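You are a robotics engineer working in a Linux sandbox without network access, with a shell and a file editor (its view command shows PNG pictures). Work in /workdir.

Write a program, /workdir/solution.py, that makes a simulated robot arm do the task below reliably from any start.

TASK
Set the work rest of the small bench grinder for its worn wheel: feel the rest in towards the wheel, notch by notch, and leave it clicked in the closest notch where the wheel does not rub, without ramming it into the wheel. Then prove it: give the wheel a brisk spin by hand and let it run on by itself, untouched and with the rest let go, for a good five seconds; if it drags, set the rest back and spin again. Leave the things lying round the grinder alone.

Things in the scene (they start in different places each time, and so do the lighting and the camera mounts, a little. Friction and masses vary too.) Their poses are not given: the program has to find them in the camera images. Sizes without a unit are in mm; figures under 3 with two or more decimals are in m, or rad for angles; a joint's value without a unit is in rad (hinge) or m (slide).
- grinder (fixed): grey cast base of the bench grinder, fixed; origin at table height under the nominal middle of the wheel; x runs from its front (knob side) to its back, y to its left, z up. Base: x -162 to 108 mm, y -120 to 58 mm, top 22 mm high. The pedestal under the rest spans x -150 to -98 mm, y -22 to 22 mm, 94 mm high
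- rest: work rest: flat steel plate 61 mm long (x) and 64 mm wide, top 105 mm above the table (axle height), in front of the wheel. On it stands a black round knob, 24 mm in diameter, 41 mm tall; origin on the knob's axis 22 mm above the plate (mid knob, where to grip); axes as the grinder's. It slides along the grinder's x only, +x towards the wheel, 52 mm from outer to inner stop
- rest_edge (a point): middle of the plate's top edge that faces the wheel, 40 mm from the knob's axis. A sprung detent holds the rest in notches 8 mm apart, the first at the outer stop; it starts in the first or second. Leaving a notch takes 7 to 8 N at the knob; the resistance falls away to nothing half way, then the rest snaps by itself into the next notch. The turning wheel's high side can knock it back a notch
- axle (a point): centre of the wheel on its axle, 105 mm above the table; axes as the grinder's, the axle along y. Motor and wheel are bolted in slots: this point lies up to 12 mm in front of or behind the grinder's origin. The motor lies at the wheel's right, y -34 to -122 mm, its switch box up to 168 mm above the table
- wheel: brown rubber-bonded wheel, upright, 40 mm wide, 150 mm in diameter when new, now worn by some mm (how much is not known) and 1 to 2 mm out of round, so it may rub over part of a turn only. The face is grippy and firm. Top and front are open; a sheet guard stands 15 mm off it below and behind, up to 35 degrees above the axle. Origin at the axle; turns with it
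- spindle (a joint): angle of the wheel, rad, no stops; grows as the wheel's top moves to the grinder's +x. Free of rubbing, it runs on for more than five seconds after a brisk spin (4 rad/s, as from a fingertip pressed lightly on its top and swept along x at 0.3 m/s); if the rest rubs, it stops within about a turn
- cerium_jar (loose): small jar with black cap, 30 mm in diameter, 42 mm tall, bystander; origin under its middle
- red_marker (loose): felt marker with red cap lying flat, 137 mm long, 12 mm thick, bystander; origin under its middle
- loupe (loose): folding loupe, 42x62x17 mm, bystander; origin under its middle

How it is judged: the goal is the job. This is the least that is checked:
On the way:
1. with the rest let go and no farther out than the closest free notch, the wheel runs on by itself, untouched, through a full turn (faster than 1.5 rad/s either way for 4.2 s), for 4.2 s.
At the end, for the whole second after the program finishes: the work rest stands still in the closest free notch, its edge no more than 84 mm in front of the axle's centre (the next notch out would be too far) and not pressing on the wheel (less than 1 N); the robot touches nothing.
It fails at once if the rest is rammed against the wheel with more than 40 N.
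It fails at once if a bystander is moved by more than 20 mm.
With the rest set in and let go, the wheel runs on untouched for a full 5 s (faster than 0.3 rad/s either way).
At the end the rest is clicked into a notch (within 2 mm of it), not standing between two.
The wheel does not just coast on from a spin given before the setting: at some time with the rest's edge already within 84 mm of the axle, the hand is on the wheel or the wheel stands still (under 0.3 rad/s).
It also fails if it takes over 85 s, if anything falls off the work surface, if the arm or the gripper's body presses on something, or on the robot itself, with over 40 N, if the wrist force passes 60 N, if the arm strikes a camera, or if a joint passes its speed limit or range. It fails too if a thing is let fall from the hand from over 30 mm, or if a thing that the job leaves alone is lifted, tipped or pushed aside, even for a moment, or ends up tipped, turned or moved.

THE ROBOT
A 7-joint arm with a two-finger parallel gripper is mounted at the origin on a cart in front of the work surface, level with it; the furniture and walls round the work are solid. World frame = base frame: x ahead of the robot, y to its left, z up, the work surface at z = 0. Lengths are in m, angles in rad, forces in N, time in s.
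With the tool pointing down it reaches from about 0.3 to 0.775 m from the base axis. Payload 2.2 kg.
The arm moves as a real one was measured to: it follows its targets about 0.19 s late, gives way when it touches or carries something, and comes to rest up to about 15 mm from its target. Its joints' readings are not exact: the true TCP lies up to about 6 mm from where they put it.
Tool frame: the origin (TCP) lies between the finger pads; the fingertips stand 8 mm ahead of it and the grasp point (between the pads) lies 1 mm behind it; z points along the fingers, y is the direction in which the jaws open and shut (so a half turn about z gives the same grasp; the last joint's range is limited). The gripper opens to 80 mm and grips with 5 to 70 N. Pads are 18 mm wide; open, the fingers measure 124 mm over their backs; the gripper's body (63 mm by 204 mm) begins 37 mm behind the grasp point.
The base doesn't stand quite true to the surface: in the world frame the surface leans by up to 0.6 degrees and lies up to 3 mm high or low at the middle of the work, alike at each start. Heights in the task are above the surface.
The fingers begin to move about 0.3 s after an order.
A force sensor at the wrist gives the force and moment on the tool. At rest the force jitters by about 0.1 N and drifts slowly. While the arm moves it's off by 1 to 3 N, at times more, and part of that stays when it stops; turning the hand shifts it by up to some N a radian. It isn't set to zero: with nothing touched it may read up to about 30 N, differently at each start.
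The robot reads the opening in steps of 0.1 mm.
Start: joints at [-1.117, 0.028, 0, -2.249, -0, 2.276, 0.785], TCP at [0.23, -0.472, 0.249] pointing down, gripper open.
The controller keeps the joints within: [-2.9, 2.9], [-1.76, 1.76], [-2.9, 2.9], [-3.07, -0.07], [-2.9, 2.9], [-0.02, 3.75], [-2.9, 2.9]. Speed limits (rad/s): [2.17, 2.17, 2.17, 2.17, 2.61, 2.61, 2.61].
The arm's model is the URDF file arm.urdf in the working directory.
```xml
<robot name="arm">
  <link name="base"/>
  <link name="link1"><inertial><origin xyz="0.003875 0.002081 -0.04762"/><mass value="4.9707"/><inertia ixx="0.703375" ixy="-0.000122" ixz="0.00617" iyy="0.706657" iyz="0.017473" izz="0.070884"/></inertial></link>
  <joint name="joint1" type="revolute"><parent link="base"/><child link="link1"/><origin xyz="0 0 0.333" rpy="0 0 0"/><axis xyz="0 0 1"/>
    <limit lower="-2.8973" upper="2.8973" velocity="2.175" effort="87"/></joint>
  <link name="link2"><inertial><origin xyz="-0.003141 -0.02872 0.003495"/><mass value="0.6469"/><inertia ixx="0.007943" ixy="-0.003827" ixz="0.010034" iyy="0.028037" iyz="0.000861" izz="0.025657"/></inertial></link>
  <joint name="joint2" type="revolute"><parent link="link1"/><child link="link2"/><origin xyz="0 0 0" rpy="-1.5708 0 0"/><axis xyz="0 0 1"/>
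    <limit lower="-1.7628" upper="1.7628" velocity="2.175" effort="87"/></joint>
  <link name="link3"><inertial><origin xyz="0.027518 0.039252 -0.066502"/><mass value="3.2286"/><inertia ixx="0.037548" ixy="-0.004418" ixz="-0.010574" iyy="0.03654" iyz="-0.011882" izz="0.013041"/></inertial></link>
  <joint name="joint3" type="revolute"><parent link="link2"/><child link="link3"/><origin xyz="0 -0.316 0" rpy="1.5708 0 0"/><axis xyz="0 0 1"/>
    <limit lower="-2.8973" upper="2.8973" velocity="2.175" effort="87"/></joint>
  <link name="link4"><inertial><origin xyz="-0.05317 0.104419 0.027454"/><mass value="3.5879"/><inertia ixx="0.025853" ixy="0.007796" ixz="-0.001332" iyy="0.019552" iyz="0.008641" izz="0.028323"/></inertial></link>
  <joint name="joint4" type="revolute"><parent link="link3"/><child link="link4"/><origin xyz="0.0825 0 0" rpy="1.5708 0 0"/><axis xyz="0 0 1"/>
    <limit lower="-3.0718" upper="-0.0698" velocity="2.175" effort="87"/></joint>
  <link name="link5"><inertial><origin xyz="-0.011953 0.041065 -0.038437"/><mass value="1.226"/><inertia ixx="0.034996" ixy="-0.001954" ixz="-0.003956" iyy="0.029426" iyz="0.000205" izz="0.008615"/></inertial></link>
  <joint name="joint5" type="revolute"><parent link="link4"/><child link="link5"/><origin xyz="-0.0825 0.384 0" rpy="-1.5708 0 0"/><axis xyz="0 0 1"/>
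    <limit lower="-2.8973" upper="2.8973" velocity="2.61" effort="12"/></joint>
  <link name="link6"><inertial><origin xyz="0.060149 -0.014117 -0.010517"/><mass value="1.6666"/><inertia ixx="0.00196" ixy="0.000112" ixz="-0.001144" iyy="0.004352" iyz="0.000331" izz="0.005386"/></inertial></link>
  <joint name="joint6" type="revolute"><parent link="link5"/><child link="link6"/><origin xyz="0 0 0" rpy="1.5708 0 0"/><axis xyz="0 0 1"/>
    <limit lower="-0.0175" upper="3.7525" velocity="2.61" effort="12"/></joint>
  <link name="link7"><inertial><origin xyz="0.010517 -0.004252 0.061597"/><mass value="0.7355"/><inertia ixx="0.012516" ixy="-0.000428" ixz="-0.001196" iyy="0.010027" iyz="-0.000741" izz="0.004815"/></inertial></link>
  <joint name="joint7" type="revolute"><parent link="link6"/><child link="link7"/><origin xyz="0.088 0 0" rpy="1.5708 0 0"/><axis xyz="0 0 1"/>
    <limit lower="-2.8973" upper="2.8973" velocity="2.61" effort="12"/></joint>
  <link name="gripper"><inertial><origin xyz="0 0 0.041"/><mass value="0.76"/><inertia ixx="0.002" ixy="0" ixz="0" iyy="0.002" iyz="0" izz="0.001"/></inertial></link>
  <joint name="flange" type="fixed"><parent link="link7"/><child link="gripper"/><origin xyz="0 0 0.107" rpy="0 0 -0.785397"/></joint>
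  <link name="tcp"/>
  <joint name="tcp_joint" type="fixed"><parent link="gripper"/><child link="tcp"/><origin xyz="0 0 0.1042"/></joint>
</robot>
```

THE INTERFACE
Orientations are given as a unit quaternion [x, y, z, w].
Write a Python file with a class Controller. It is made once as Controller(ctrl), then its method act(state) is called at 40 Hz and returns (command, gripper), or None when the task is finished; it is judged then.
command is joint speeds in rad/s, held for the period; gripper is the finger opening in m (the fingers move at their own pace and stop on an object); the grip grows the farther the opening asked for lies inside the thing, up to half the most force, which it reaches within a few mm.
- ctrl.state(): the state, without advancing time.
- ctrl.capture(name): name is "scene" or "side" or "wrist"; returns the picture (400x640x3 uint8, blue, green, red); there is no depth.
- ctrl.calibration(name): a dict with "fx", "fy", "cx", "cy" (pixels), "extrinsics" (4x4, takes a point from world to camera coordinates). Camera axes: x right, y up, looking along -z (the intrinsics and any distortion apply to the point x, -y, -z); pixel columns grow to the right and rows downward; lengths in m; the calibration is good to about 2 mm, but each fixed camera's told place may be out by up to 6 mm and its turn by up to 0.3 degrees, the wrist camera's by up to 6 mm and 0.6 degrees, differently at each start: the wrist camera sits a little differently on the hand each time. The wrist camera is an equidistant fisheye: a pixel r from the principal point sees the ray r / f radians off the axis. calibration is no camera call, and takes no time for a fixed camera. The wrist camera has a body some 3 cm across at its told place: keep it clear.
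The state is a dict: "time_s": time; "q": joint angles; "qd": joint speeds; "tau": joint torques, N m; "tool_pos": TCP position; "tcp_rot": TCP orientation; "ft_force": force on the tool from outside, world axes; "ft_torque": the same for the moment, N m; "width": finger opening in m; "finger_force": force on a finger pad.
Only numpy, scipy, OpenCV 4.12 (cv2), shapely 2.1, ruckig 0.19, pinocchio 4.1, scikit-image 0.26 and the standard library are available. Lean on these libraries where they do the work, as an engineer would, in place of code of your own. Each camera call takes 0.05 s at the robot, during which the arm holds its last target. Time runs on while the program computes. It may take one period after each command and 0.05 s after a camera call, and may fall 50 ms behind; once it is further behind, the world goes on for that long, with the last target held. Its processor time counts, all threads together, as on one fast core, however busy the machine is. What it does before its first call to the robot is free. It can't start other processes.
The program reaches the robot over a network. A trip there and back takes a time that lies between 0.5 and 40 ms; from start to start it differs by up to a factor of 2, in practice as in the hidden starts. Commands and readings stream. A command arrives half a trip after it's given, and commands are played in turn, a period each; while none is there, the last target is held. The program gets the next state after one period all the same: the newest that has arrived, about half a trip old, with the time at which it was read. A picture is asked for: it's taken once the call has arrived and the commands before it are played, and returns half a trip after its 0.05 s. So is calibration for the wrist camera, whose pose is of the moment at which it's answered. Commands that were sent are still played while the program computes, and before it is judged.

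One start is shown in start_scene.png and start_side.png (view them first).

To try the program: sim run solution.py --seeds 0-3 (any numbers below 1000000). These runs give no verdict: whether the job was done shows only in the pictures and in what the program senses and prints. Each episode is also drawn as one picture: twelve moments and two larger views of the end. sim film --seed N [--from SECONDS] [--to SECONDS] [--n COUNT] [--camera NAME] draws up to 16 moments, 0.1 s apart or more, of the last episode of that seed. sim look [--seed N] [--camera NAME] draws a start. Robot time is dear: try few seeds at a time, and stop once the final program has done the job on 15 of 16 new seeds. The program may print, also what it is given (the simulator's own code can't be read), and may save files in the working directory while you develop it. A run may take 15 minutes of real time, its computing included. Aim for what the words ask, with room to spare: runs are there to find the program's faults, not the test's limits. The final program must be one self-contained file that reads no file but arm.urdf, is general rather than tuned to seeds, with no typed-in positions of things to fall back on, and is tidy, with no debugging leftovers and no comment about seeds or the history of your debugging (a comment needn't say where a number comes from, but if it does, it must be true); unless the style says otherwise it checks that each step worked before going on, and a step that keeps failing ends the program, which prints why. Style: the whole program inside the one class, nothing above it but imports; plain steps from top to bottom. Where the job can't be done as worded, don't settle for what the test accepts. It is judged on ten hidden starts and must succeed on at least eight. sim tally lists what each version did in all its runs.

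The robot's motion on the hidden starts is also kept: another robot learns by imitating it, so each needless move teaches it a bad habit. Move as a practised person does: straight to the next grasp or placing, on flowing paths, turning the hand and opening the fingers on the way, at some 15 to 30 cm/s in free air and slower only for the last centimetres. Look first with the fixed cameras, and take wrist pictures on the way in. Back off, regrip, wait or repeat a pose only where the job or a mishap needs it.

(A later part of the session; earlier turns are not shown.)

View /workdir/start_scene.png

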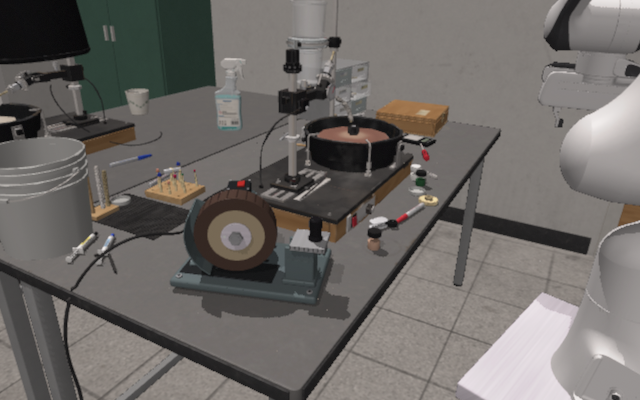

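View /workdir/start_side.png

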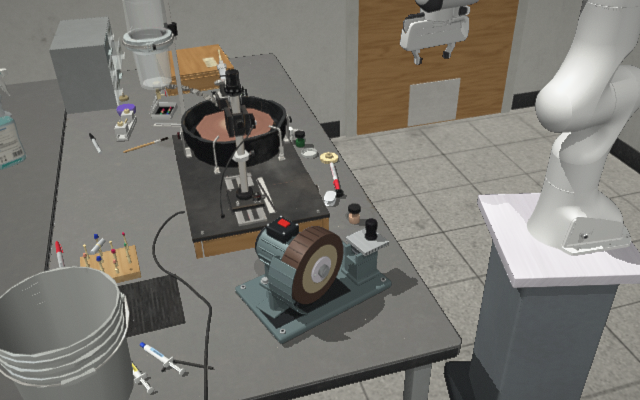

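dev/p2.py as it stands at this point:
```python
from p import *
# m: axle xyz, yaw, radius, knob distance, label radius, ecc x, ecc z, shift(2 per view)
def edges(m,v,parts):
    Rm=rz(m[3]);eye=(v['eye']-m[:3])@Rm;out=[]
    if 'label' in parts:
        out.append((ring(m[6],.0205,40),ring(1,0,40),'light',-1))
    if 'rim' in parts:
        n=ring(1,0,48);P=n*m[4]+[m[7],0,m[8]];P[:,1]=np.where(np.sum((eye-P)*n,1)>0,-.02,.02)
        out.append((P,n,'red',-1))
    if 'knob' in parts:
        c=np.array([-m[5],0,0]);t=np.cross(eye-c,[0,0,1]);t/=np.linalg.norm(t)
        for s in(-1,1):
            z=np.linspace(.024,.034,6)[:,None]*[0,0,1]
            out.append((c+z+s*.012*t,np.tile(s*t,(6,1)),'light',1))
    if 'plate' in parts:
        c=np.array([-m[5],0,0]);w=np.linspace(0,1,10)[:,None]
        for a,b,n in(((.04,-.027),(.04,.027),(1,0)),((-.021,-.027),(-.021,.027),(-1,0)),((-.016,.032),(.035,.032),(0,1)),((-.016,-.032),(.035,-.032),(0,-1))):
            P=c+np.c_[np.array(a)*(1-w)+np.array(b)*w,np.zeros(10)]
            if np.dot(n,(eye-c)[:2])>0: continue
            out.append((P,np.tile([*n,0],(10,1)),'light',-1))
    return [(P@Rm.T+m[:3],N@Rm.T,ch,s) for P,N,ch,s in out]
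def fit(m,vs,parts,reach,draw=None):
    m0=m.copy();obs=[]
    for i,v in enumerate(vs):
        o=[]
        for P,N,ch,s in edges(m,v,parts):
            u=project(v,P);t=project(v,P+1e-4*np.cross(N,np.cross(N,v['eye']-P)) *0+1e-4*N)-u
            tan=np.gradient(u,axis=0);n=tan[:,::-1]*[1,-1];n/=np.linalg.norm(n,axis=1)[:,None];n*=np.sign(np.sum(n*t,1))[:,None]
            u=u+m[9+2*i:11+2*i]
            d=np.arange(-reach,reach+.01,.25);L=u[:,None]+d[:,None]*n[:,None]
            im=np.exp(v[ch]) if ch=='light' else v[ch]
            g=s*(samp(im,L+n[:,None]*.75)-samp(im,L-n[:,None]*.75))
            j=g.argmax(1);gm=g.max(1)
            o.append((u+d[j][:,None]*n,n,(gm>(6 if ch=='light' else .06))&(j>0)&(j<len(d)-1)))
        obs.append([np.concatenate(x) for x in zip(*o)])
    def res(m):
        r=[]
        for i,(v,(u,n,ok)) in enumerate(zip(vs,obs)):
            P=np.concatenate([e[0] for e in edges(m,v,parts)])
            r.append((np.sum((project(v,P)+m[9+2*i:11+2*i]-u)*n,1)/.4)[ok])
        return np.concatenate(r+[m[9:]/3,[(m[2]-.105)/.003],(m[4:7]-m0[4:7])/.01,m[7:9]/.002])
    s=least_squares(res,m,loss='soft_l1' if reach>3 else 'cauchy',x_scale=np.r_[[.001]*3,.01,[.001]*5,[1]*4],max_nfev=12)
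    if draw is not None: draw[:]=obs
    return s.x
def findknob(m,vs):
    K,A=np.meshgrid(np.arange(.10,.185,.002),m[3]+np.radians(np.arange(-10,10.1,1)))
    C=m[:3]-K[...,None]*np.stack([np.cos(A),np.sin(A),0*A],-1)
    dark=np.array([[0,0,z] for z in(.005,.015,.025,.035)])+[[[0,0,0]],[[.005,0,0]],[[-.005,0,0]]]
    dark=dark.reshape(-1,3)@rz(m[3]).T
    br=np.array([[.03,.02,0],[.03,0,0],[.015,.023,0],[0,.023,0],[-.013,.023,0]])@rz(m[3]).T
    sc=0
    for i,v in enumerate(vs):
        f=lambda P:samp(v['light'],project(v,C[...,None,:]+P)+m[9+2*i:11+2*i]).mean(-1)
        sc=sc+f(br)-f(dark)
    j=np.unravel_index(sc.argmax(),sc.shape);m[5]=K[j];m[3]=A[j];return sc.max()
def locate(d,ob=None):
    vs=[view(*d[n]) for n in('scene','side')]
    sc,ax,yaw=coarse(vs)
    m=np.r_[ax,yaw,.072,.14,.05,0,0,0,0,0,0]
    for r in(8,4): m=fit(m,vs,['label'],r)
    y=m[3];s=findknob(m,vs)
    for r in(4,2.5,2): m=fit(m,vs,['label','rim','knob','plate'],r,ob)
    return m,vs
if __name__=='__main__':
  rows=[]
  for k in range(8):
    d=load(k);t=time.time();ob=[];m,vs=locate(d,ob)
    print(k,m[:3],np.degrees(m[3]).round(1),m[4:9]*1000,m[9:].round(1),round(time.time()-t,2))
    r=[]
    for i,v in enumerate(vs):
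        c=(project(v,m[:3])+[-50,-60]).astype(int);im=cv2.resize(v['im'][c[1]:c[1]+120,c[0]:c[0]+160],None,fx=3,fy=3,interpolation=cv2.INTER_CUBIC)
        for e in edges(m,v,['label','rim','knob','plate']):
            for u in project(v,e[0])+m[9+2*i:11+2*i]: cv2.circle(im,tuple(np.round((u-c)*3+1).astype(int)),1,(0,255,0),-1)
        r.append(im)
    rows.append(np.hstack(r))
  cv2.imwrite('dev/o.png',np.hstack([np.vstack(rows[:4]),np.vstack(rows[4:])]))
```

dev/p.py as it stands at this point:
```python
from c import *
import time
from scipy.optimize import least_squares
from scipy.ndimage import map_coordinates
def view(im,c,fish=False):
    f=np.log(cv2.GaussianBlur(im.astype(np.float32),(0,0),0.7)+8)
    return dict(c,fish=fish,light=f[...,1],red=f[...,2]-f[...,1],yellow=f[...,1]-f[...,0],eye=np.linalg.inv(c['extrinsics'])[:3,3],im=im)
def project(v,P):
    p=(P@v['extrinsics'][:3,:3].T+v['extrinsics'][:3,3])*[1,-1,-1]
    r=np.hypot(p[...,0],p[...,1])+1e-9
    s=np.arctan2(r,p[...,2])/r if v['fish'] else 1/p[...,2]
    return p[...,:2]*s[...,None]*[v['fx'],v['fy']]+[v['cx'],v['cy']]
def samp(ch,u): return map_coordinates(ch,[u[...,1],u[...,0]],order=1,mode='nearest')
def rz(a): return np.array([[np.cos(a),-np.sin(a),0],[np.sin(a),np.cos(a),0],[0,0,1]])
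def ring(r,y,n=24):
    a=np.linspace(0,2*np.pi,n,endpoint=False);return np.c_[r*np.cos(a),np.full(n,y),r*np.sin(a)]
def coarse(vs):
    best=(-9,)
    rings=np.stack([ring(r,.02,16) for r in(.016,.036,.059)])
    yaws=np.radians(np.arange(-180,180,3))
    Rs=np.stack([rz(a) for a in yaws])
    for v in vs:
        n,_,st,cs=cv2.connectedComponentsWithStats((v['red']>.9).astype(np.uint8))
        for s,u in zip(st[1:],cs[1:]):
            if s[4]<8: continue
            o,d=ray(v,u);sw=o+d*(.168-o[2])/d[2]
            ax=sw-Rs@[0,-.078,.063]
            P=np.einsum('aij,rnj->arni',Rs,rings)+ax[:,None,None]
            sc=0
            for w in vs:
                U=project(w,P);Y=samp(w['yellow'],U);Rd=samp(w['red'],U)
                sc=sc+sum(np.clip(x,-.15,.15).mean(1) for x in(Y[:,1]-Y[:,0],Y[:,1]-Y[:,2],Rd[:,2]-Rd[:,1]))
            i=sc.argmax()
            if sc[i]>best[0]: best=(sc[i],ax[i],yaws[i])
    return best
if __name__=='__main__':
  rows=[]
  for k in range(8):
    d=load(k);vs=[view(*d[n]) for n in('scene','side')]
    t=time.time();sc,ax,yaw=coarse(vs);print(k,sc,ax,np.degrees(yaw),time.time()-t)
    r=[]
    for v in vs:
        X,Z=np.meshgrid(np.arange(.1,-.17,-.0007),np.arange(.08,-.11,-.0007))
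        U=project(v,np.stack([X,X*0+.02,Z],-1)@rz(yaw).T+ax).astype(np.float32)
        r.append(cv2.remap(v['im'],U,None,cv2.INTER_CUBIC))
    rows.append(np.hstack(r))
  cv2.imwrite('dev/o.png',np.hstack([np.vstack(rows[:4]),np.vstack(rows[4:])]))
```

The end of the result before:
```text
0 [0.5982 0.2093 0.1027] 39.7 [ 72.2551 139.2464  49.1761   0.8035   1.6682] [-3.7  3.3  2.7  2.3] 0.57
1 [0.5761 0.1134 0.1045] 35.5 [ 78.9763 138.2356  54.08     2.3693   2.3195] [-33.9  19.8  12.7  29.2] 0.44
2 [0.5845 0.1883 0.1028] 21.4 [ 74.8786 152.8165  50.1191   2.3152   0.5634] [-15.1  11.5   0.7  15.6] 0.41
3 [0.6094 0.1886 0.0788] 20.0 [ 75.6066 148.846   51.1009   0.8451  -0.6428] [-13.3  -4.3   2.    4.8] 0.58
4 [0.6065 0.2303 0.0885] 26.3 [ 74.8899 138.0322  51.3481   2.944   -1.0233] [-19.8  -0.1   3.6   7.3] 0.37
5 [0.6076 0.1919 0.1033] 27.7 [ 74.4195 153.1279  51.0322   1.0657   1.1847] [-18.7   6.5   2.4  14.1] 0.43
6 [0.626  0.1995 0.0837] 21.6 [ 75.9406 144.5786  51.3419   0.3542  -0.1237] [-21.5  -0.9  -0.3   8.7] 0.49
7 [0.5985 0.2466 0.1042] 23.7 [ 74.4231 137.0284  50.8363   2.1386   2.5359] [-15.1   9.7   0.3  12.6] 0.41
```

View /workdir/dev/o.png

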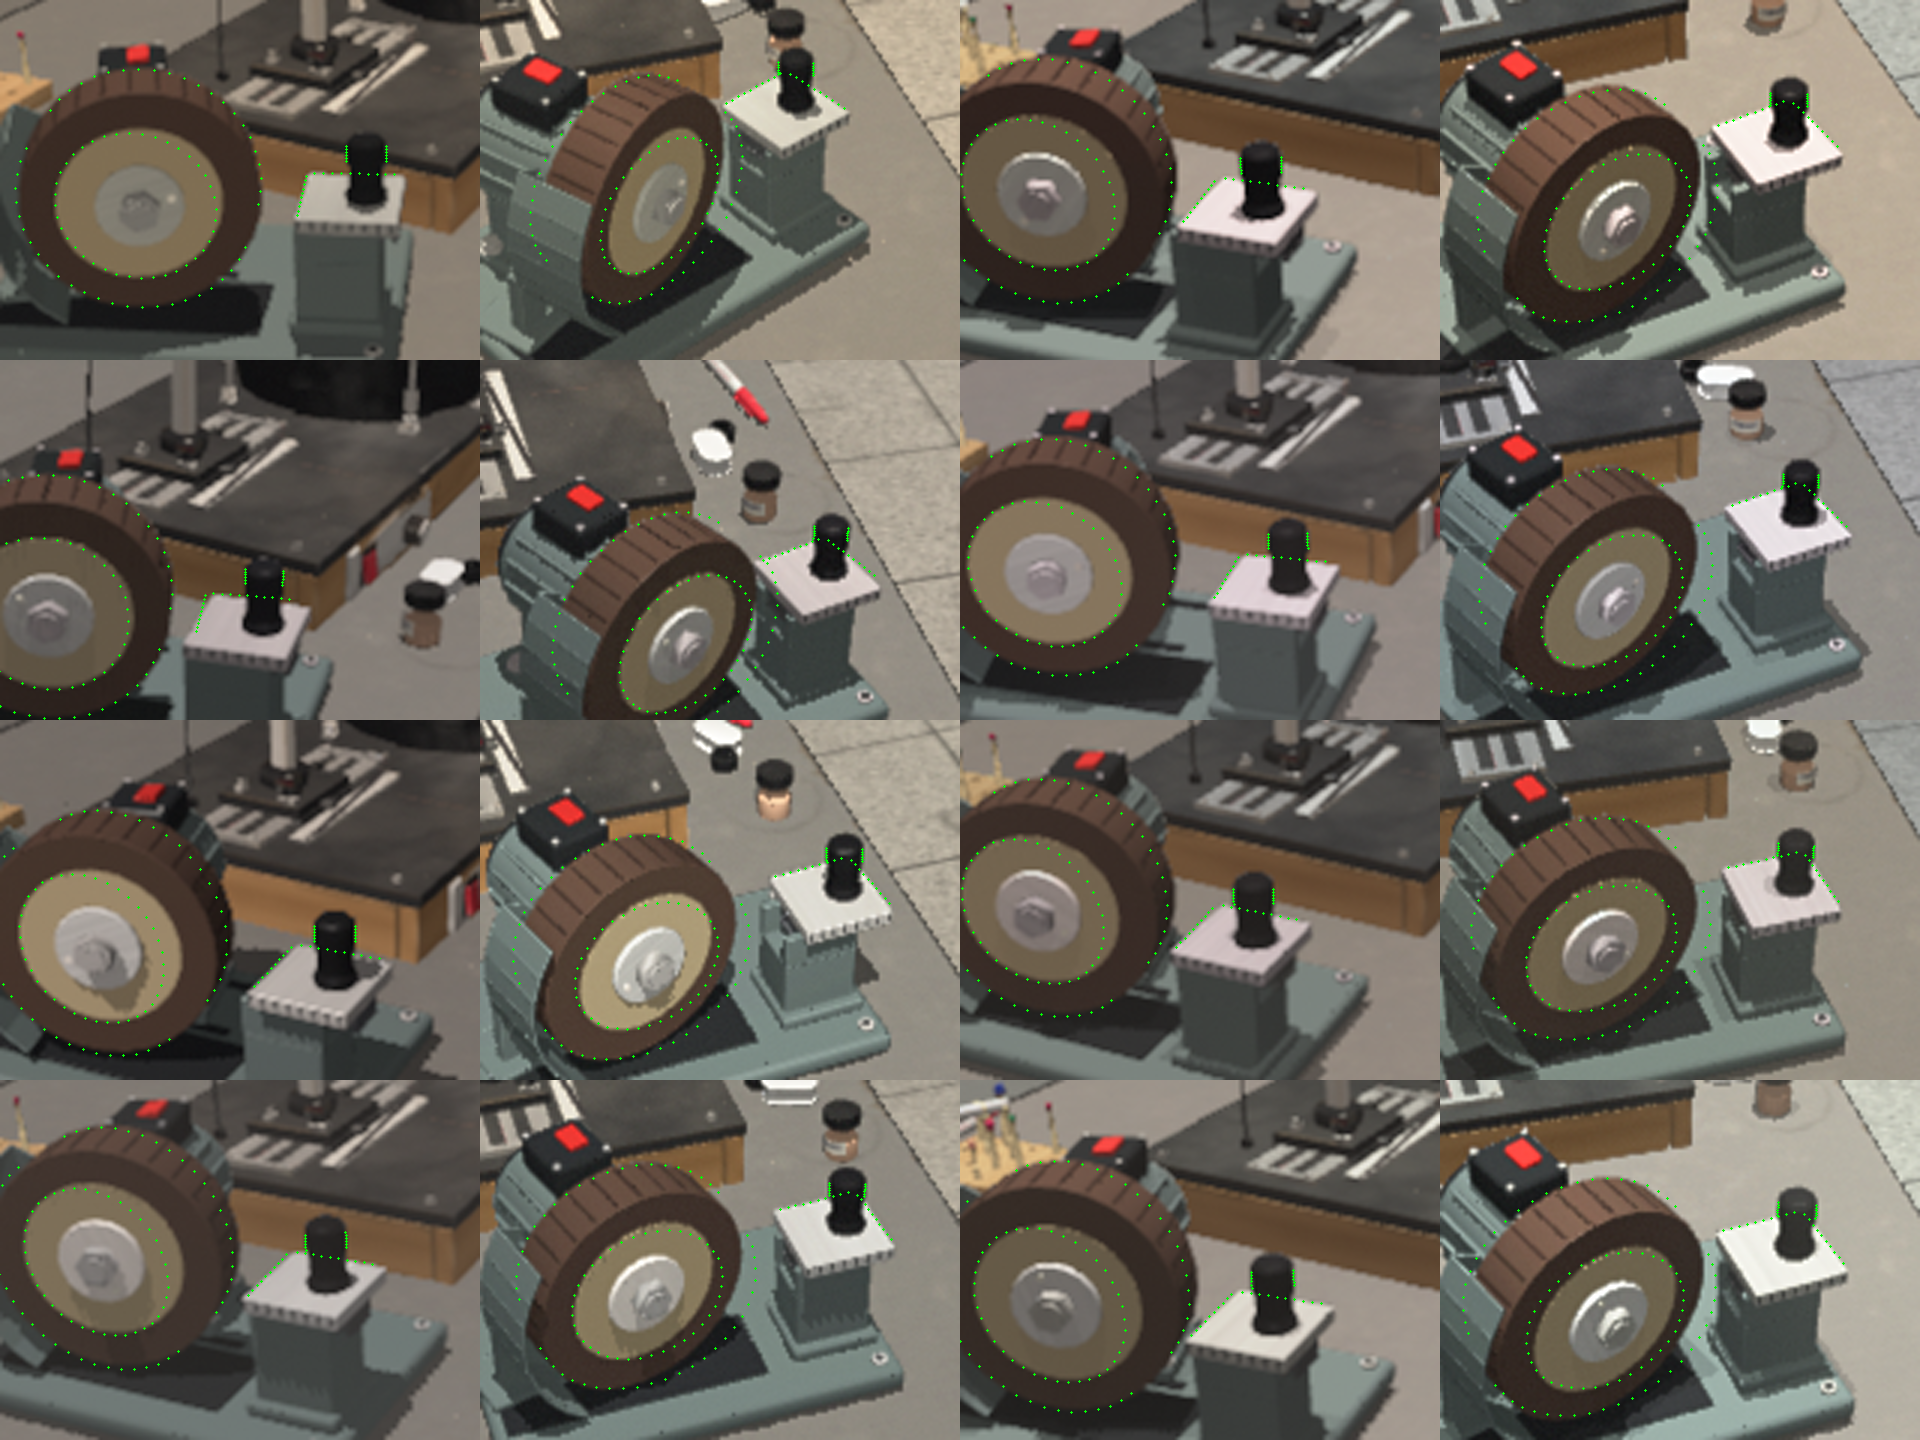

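```bash
cd /workdir; sed -i 's/\[0,-.078,.063\]/[.018,-.073,.063]/' dev/p.py
python - <<'E'
s=open('dev/p2.py').read()
s=s.replace("        return np.concatenate(r+[m[9:]/3","        r=[np.arcsinh(x) if reach>3 else np.sign(x)*np.sqrt(np.log1p(x*x)) for x in r]\n        return np.concatenate(r+[m[9:]/3")
s=s.replace("loss='soft_l1' if reach>3 else 'cauchy',","")
s=s.replace("y=m[3];s=findknob(m,vs)","y=m[3];s=findknob(m,vs);print('  ',np.degrees([yaw,y,m[3]]),sc,s)")
open('dev/p2.py','w').write(s)
E
python dev/p2.py
```

View /workdir/dev/o.png

```text
   [39.     51.7119 41.7119] 0.6733649 3.020271
0 [0.596  0.2134 0.1032] 39.7 [ 71.993  138.5732  48.921    1.019    1.8349] [-2.6  2.6  1.7  1.3] 0.64
   [30.     43.5913 33.5913] 0.579515 3.3625057
1 [0.5564 0.2052 0.1049] 31.0 [ 72.7982 130.4843  48.9176   3.9506   1.5661] [-3.5  1.4  0.7  0.8] 0.63
   [24.     32.9162 22.9162] 0.55446684 3.1541417
2 [0.582  0.2238 0.1022] 20.5 [ 72.6447 151.9894  47.5694   2.4681  -0.4191] [-0.8  4.  -2.8  4.2] 0.61
   [ 9.     31.1752 21.1752] 0.56882095 3.029069
3 [0.6037 0.2184 0.1015] 19.8 [ 72.3287 145.5561  48.4923   0.2461   0.0172] [-1.2 -0.1 -0.9  4.7] 0.62
   [24.     37.2247 27.2247] 0.697106 3.5195065
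4 [0.6023 0.2645 0.1039] 26.1 [ 73.0485 135.4379  48.3029   2.0236   1.9938] [-5.7  0.5  0.7  2.3] 0.64
   [27.     39.0151 29.0151] 0.7230538 2.9116828
5 [0.6066 0.2305 0.1051] 26.4 [ 72.0621 151.5989  48.3759   1.1926   0.9151] [-3.3 -0.5  0.4  2.4] 0.62
   [24.     32.9685 22.9685] 0.6378609 2.6014438
6 [0.6188 0.2418 0.1041] 21.2 [ 71.1267 140.4305  48.22     0.6854  -0.5515] [-5.  -0.1 -3.6  2.9] 0.54
   [27.     35.8036 25.8036] 0.60787374 2.7055912
7 [0.5973 0.2793 0.103 ] 23.8 [ 73.2931 136.2093  47.513    1.7482   4.0203] [-0.9  2.6 -0.9  1.3] 0.5
```

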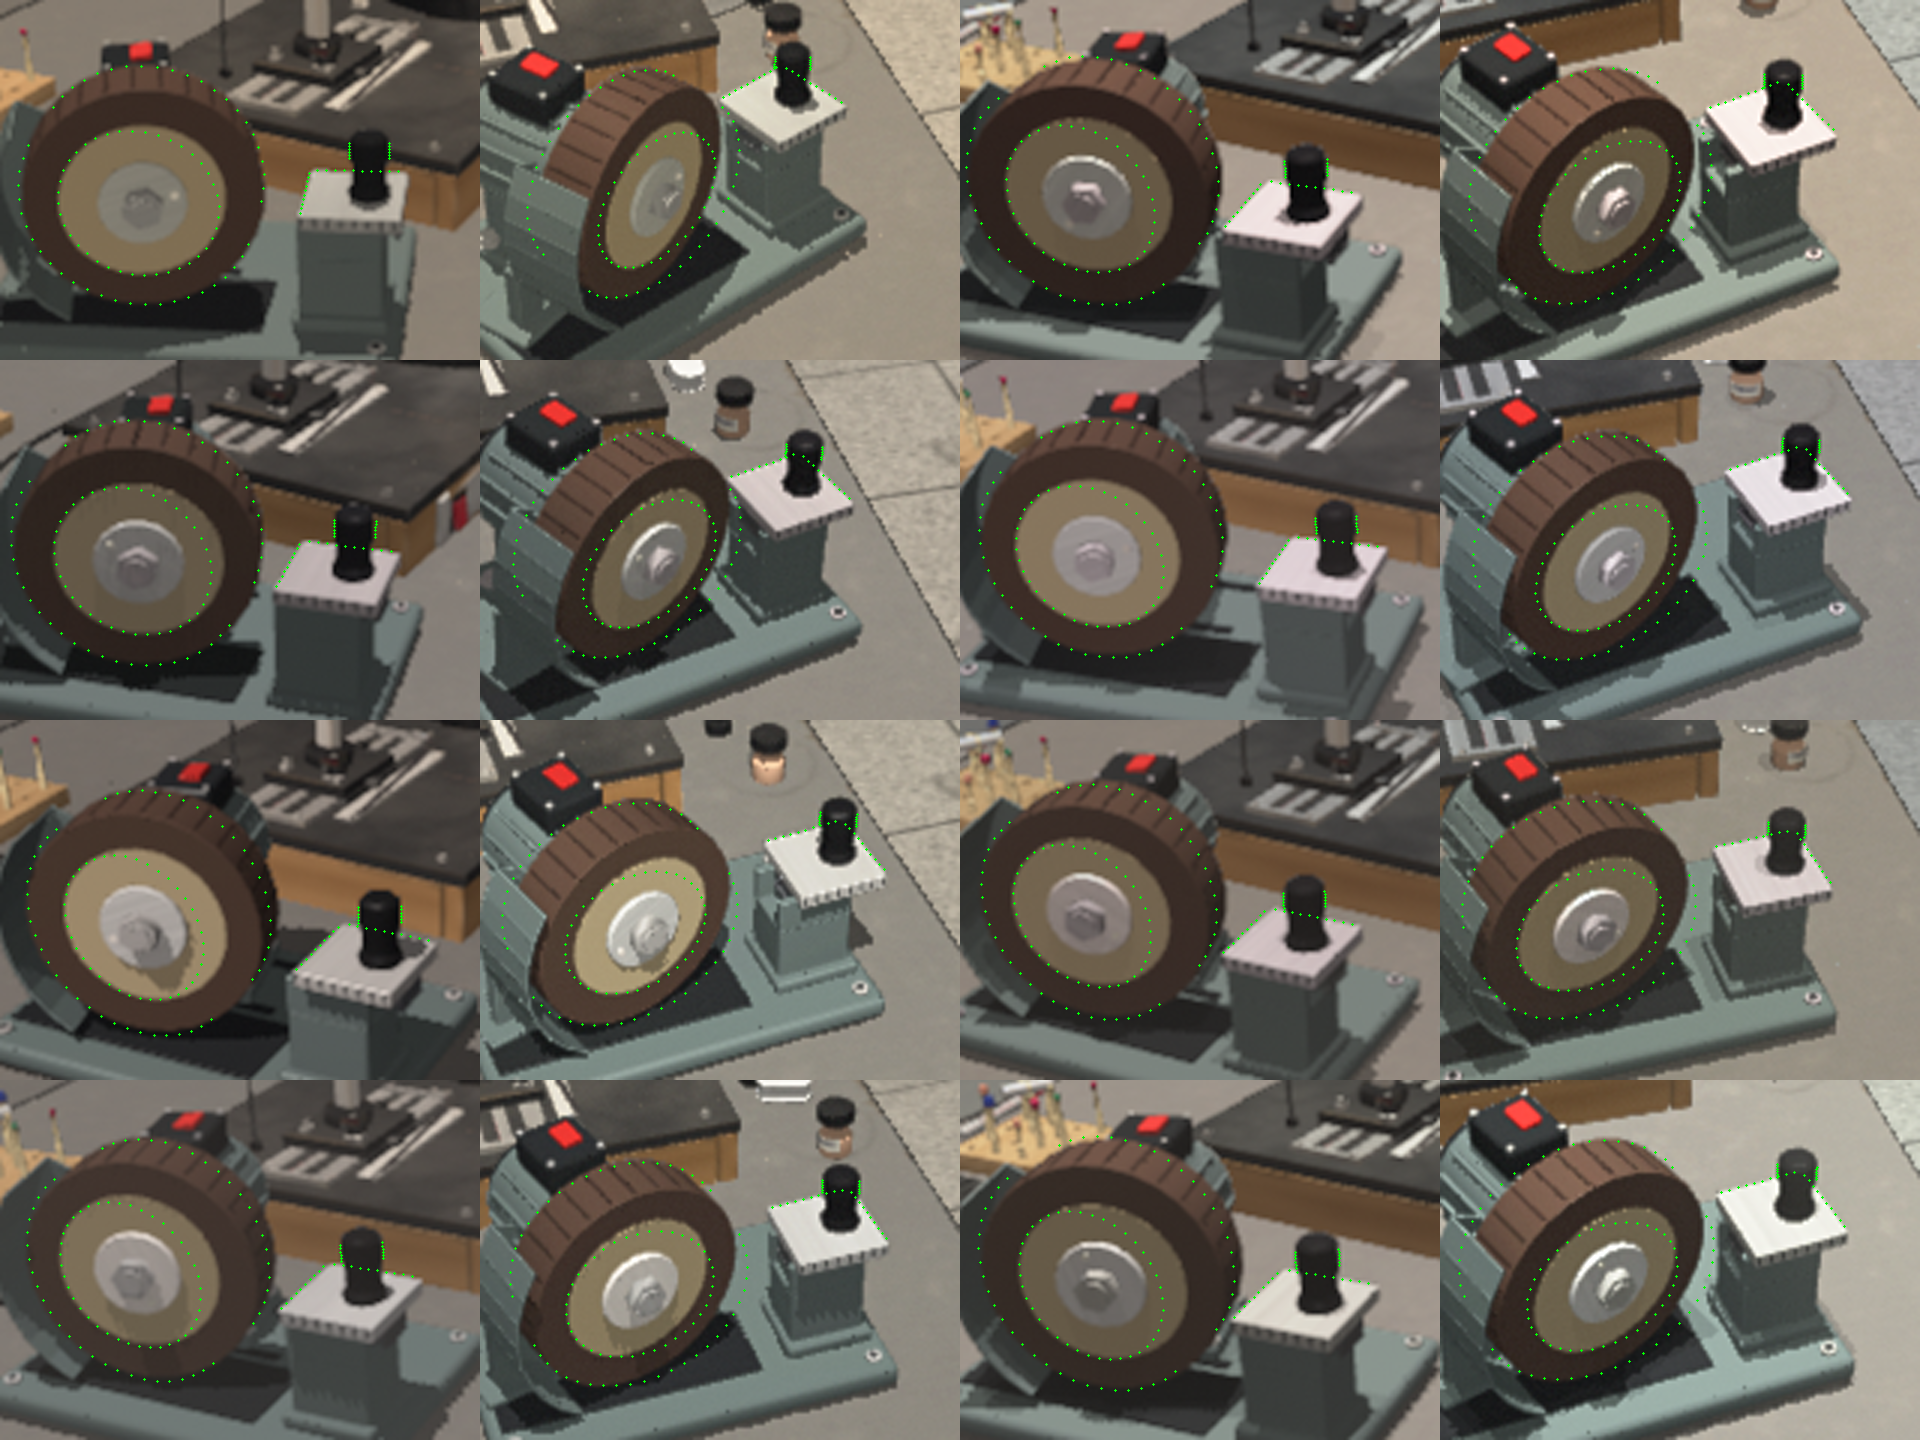

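```bash
cd /workdir; cat > dev/v3.py <<'E'
from p2 import *
rows=[]
for k in (2,3):
    d=load(k);m,vs=locate(d);r=[]
    for i,v in enumerate(vs):
        c=(project(v,m[:3])+[-85,-65]).astype(int);im=cv2.resize(v['im'][c[1]:c[1]+145,c[0]:c[0]+190],None,fx=5,fy=5,interpolation=cv2.INTER_CUBIC)
        r.append(im)
    rows.append(np.hstack(r))
cv2.imwrite('dev/o.png',np.vstack(rows))
E
python dev/v3.py
```

View /workdir/dev/o.png

```text
   [24.     32.9162 22.9162] 0.55446684 3.1541417
   [ 9.     31.1752 21.1752] 0.56882095 3.029069
```

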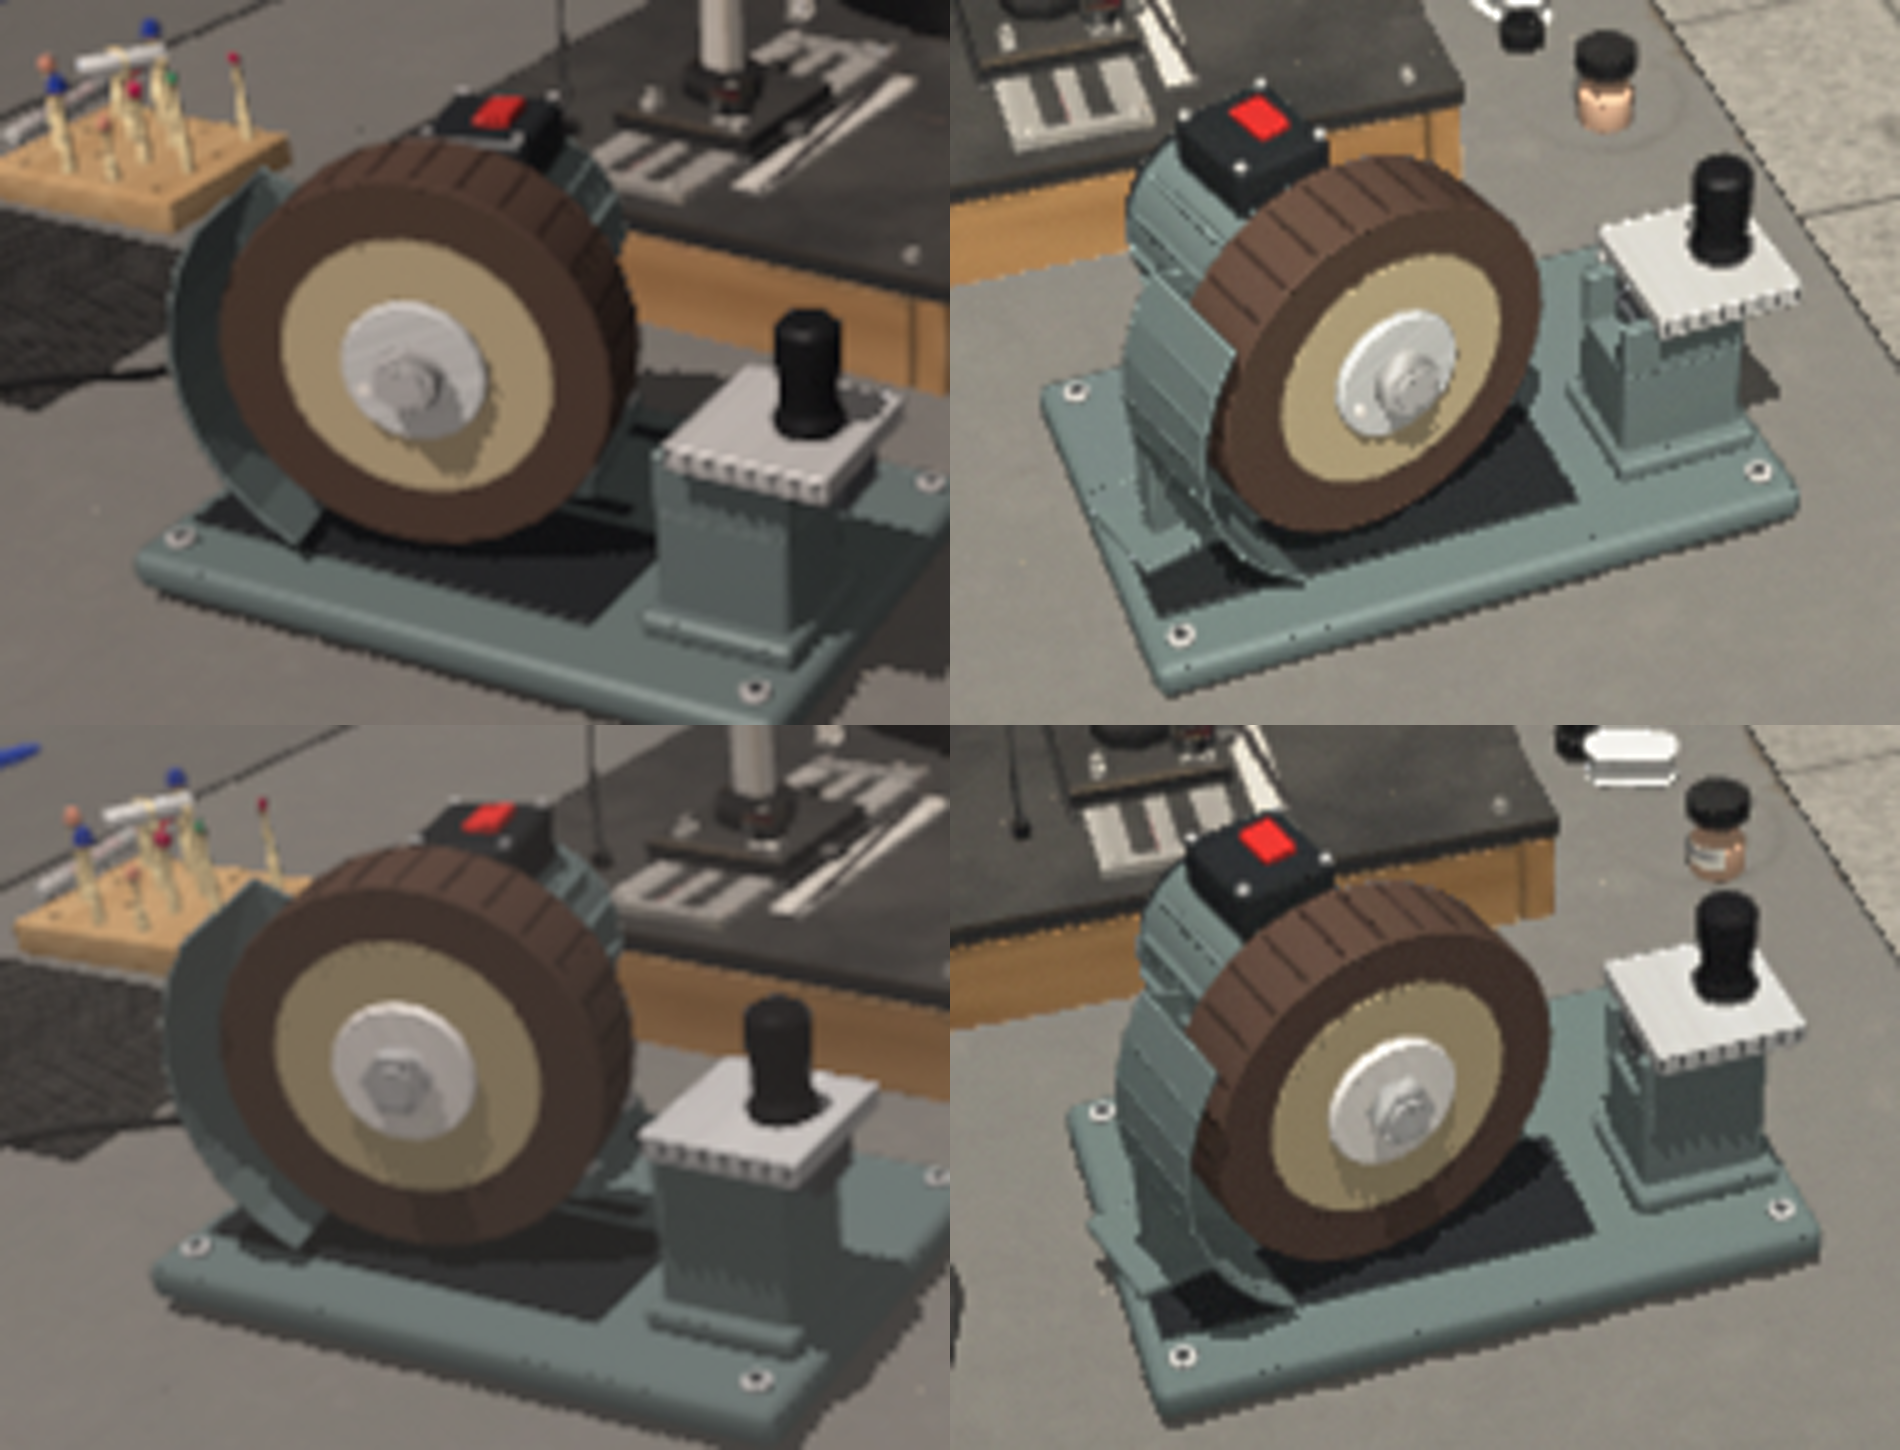

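```bash
cd /workdir; cat > dev/v4.py <<'E'
from p2 import *
rows=[]
for k in range(8):
    d=load(k);mm,vs=locate(d)
    sc,ax,yaw=coarse(vs)
    m=np.r_[ax,yaw+.2,.072,.14,.05,0,0,0,0,0,0]
    for r in(8,4): m=fit(m,vs,['label'],r)
    for r in(4,2,2): m=fit(m,vs,['label','rim'],r)
    print(k,m[:3],np.degrees(m[3]).round(1),m[4:9]*1000,m[9:].round(1))
    r=[]
    for z in(.022,.105):
      for i,v in enumerate(vs):
        X,Y=np.meshgrid(np.arange(.13,-.2,-.0007),np.arange(-.14,.09,.0007))
        U=(project(v,np.stack([X,Y,X*0+z-m[2]],-1)@rz(mm[3]).T+m[:3])+m[9+2*i:11+2*i]).astype(np.float32)
        im=cv2.remap(v['im'],U,None,cv2.INTER_CUBIC);im[200,::3]=255;im[::3,186]=255;r.append(im)
    rows.append(np.hstack(r))
cv2.imwrite('dev/o.png',np.vstack(rows[:4]))
E
python dev/v4.py | grep -v '^  '
```

View /workdir/dev/o.png

```text
0 [0.6015 0.2147 0.1043] 52.1 [ 71.7613 140.      50.1305  -0.9035  -0.3725] [-1.1  2.6  1.8  0.7]
1 [0.5601 0.2058 0.1059] 43.6 [ 72.3036 140.      50.4176   1.7225   0.1305] [-2.   1.4  1.1  0.2]
2 [0.5821 0.224  0.1041] 32.9 [ 72.4229 140.      50.2179   1.8504  -1.4656] [ 1.1  3.5 -3.2  3.4]
3 [0.6095 0.2168 0.1051] 31.1 [ 72.0758 140.      50.2359  -0.5253  -2.1735] [ 1.5  1.  -0.6  5. ]
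4 [0.6074 0.2666 0.107 ] 37.5 [ 71.486  140.      50.1148   1.3858  -1.9294] [-2.   0.8  0.1  1.2]
5 [0.6093 0.2311 0.1068] 39.1 [ 71.8758 140.      50.1515  -1.0758  -0.2534] [-1.4 -0.7  0.1  1.8]
6 [0.6243 0.2441 0.1074] 32.9 [ 71.7052 140.      49.9226  -1.0664  -1.5004] [-0.8  0.2 -3.2  1.9]
7 [0.6005 0.2751 0.1046] 35.8 [ 72.3226 140.      50.3473   0.9569   0.9184] [ 0.2  3.3 -0.3  2.2]
```

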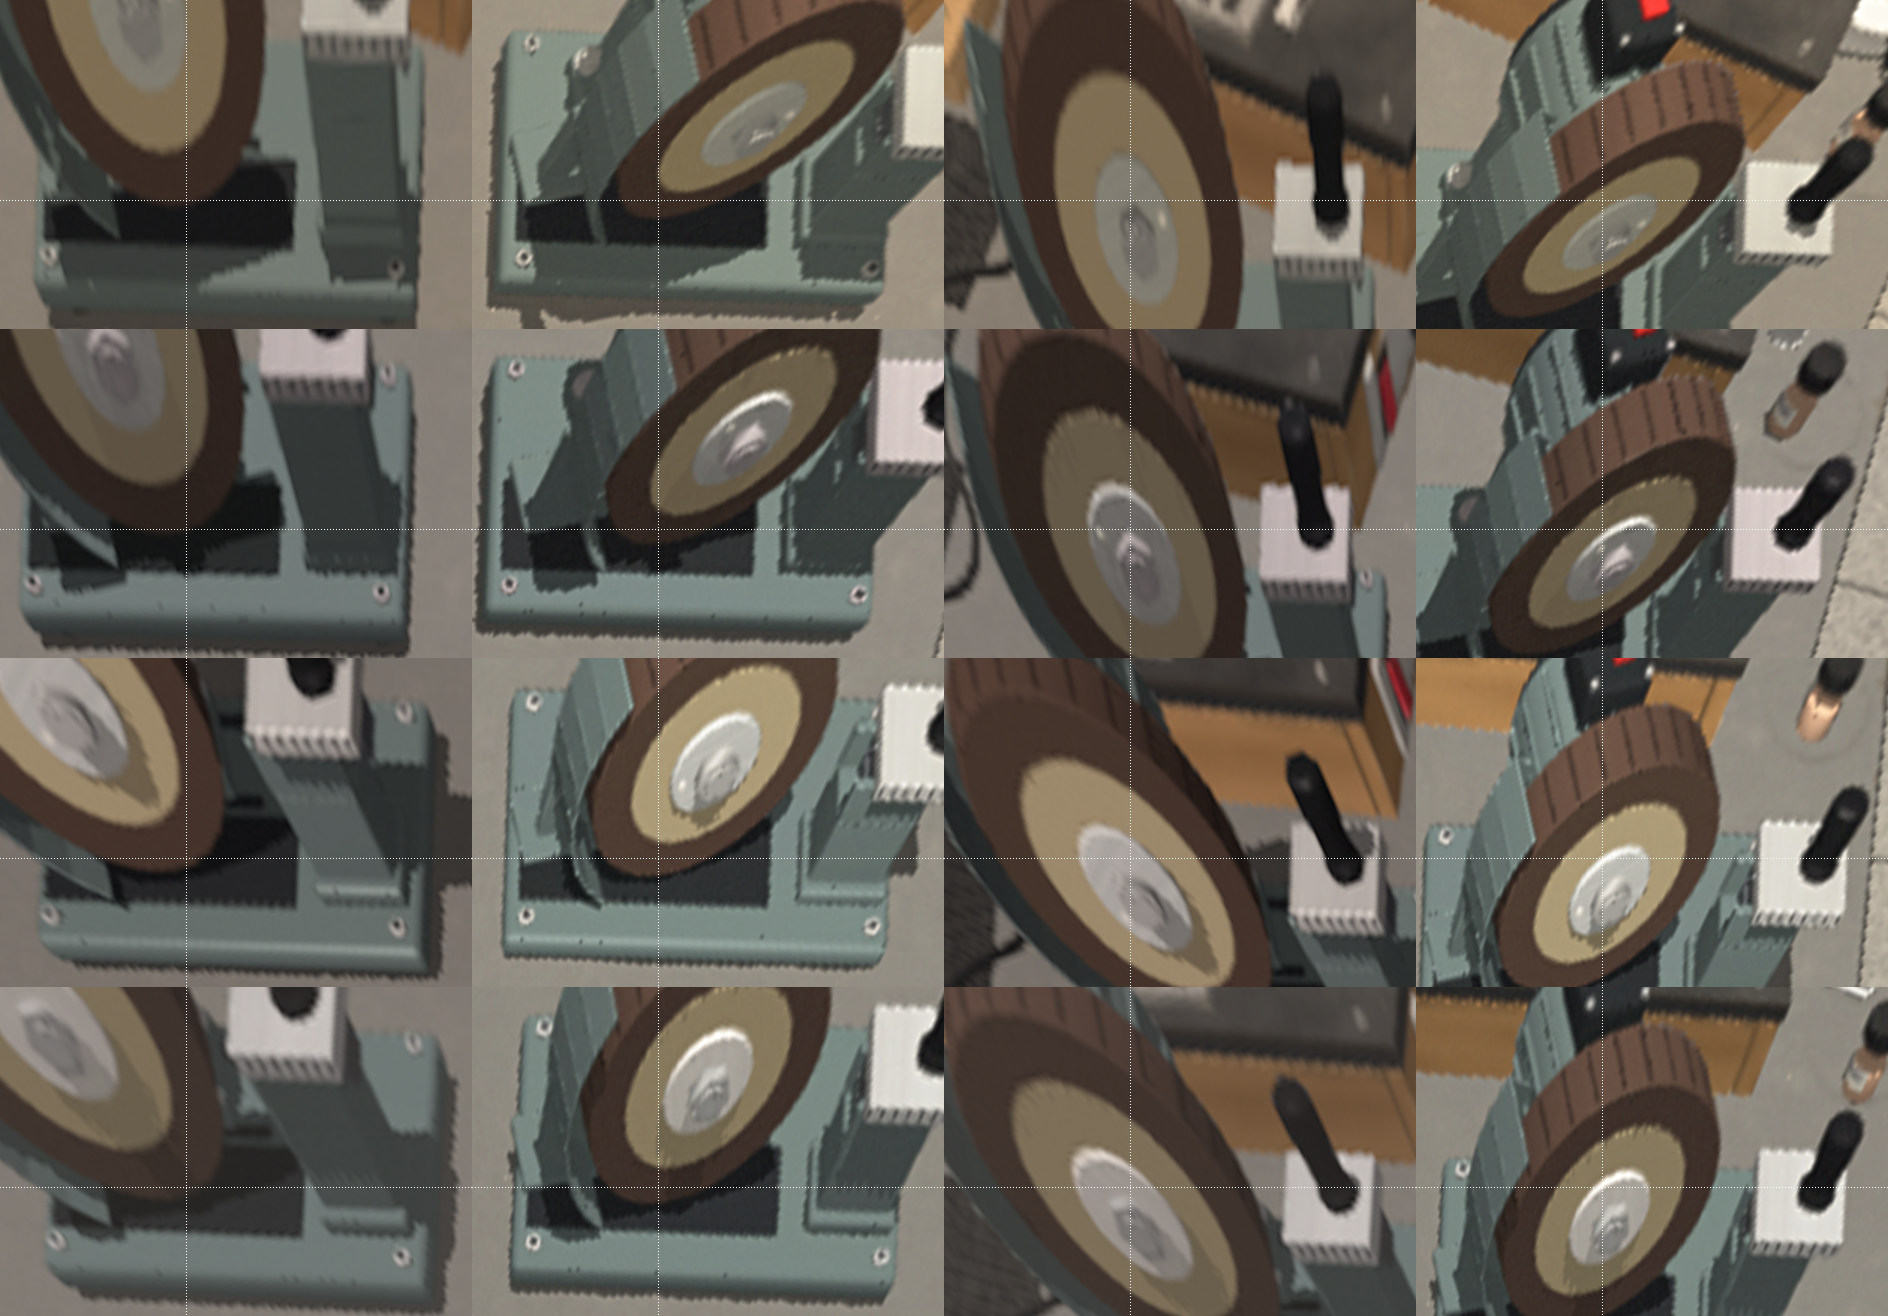

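```bash
cd /workdir; sed -i 's/\[.018,-.073,.063\]/[-.004,-.075,.063]/' dev/p.py
python - <<'E'
s=open('dev/p2.py').read()
s=s.replace("    if 'knob' in parts:","    out=[(P@Rm.T+m[:3],N@Rm.T,ch,s) for P,N,ch,s in out];o1=out;out=[];Rm=rz(m[13]);eye=(v['eye']-m[:3])@Rm\n    if 'knob' in parts:")
s=s.replace("    return [(P@Rm","    return o1+[(P@Rm")
s=s.replace("m[9:]/3","m[9:13]/3,[(m[13]-m0[13])/.2]").replace("[1]*4]","[1]*4,.01]").replace("0,0,0,0,0,0]","0,0,0,0,0,0,yaw]").replace("np.arange(-10,10.1,1)","np.arange(-25,25.1,1)").replace("m[3]=A[j]","m[13]=A[j]").replace("np.degrees(m[3]).round(1)","np.degrees([m[3],m[13],m[3]-m[13]]).round(1)").replace(";print('  ',np.degrees([yaw,y,m[3]]),sc,s)","")
open('dev/p2.py','w').write(s)
E
python dev/p2.py
cat > dev/e1body.py <<'E'
import pinocchio as pin
class Controller:
    DT=.025
    def __init__(s,ctrl):
        s.c=ctrl;s.model=pin.buildModelFromUrdf('arm.urdf');s.data=s.model.createData();s.f=s.model.getFrameId('tcp')
        s.st=ctrl.state();s.qt=s.st['q'].copy();s.g=.08;s.log=[];s.pics=[];s.tag='';s.steps=s.job()
    def act(s,st):
        s.st=st
        r=next(s.steps,None)
        if r is None: pickle.dump(dict(log=s.log,pics=s.pics,m=s.m),open('/workdir/data/e_%.4f.pkl'%s.m[0],'wb'));print(s.m);return None
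        s.log.append(dict(st,p=s.p.copy(),qt=s.qt.copy(),tag=s.tag))
        return r
    def step(s,p,yaw):
        s.p=np.array(p);s.yaw=yaw;q=s.qt.copy()
        for _ in range(2):
            J=pin.computeFrameJacobian(s.model,s.data,q,s.f,pin.LOCAL_WORLD_ALIGNED);pin.framesForwardKinematics(s.model,s.data,q);T=s.data.oMf[s.f]
            e=np.r_[p-T.translation,pin.log3(rz(yaw)@np.diag([1.,-1,-1])@T.rotation.T)]
            k=[0,1,3,4,5,6];q[k]+=np.linalg.solve(J[:,k],e)
        v=np.clip((q-s.qt)/s.DT,-1.5,1.5);s.qt+=v*s.DT
        return v,s.g
    def move(s,p,yaw,T):
        p0,y0=s.p.copy(),s.yaw;n=int(T/s.DT)
        for i in range(1,n+1):
            u=i/n;u=u*u*u*(10-15*u+6*u*u);yield s.step(p0+(p-p0)*u,y0+(yaw-y0)*u)
    def hold(s,T): yield from s.move(s.p,s.yaw,T)
    def pic(s,n='wrist'):
        t=s.c.state()['time_s'];im=s.c.capture(n);t1=s.c.state()['time_s'];c=s.c.calibration(n);s.pics.append((n,im,c,s.c.state(),s.tag,t,t1))
    def job(s):
        d={n:(s.c.capture(n),s.c.calibration(n)) for n in('scene','side')}
        m,_=locate(d);s.m=m;s.p=s.st['tool_pos'].copy();Rm=pin.Quaternion(s.st['tcp_rot']).matrix();s.yaw=np.arctan2(Rm[1,0],Rm[0,0])
        X=rz(m[13])[:,0];Z=np.array([0,0,1.]);K=m[:3]-m[5]*X+.026*Z;yaw=m[13]
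        s.pic()
        s.tag='go';yield from s.move(K+.09*Z,yaw,3.2);yield from s.hold(.6);s.pic()
        s.tag='down';yield from s.move(K+.045*Z,yaw,.6);yield from s.hold(.5);s.pic()
        yield from s.move(K,yaw,.8);yield from s.hold(.5)
        for _ in range(2): yield from s.move(s.p+K-s.st['tool_pos'],yaw,.3);yield from s.hold(.4)
        s.pic();F0=s.st['ft_force'].copy()
        s.tag='grip';s.g=.015;yield from s.hold(1.5);s.pic()
        s.tag='push'
        for i in range(400):
            yield s.step(s.p+X*.012*s.DT,yaw)
            if -(s.st['ft_force']-F0)@X>16: break
        s.pic();s.tag='back'
        for i in range(130): yield s.step(s.p-X*.012*s.DT,yaw)
        s.tag='relax'
        for i in range(60): yield s.step(s.p+X*((s.st['ft_force']-F0)@X)*.003*s.DT,yaw)
        s.tag='open';s.g=.05;yield from s.hold(1)
        s.tag='up';yield from s.move(s.p+.085*Z,yaw,.8);s.g=0
        W=rz(m[3])[:,0];top=m[:3]+Z*(m[4]+.008)
        yield from s.move(top+.02*Z-.015*W,yaw,1.);yield from s.hold(.5);s.pic();F0=s.st['ft_force'].copy()
        s.tag='touch'
        for i in range(100):
            yield s.step(s.p-Z*.02*s.DT,yaw)
            if (s.st['ft_force']-F0)[2]>4: break
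        s.tag='sweep'
        v=0
        for i in range(16):
            v=min(.4,v+3*s.DT) if i<11 else v-.07
            yield s.step(s.p+(W+Z*(.5 if i>6 else 0))*v*s.DT,yaw)
        yield from s.hold(.3);s.tag='watch'
        for i in range(60):
            s.pic('wrist' if i%4<3 else 'scene');yield s.step(s.p,yaw)
E
python - <<'E'
import re
t=''
for f in('c','p','p2'):
    s=open(f'/workdir/dev/{f}.py').read().split("if __name__")[0];t+=re.sub(r'from (c|p) import \*\n','',s)
open('/workdir/dev/e1.py','w').write(t+open('/workdir/dev/e1body.py').read())
E
sim run dev/e1.py --seeds 0; ls data pics
```

```text
0 [0.6046 0.212  0.1035] [52.3 37.8 14.5] [ 72.0432 141.6526  50.2939  -0.956   -0.214 ] [-1.2  3.3  3.4  1.2  0.7] 0.65
1 [0.56   0.2021 0.1049] [43.6 29.3 14.2] [ 72.5978 132.0799  50.588    1.7412   0.2027] [-3.6  1.6  1.   1.1  0.5] 0.61
2 [0.5814 0.2178 0.1026] [32.8 18.6 14.2] [ 72.8016 151.632   50.4531   1.8603  -1.2796] [-2.   3.9 -3.6  4.9  0.3] 0.57
3 [0.6126 0.2171 0.1032] [31.3 17.  14.3] [ 72.247  148.4907  50.347   -0.5682  -1.9825] [2.5 0.6 1.  4.1 0.3] 0.37
4 [0.6085 0.2625 0.1057] [37.5 22.8 14.7] [ 71.7967 138.0381  50.3117   1.3212  -1.9152] [-3.6  1.2  0.7  2.1  0.4] 0.53
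5 [0.6106 0.228  0.1056] [39.2 24.6 14.6] [ 72.1925 152.8695  50.2894  -1.1734  -0.2036] [-2.4 -0.4  0.8  2.4  0.4] 0.56
6 [0.6257 0.2398 0.106 ] [32.9 18.4 14.5] [ 72.0394 143.0958  50.1236  -1.0859  -1.368 ] [-2.3  0.6 -2.6  2.8  0.3] 0.7
7 [0.6034 0.2749 0.103 ] [36.  21.5 14.6] [ 72.3783 136.3829  50.4183   1.0542   0.8693] [1.  3.1 1.3 1.6 0.4] 0.67
seed 0: ran (33.74 s, 0.32 s of it while the program computed)
  peaks (forces smoothed over 0.04 s; joint_speed as a share of its limit): {'wrist_N': 17.56, 'joint_speed': 0.66}
  printed:
    [ 0.6126  0.2171  0.1032  0.5465  0.0722  0.1485  0.0503 -0.0006 -0.002   2.5055  0.5902  1.0306  4.1444  0.2962]
seed 0 drawn, picture: /workdir/pics/film_9_0.png
1 run
data:
e_0.6126.pkl
g0.pkl
g1.pkl
g2.pkl
g3.pkl
g4.pkl
g5.pkl
g6.pkl
g7.pkl

pics:
film_9_0.png
look_1.png
look_2.png
look_3.png
look_4.png
```

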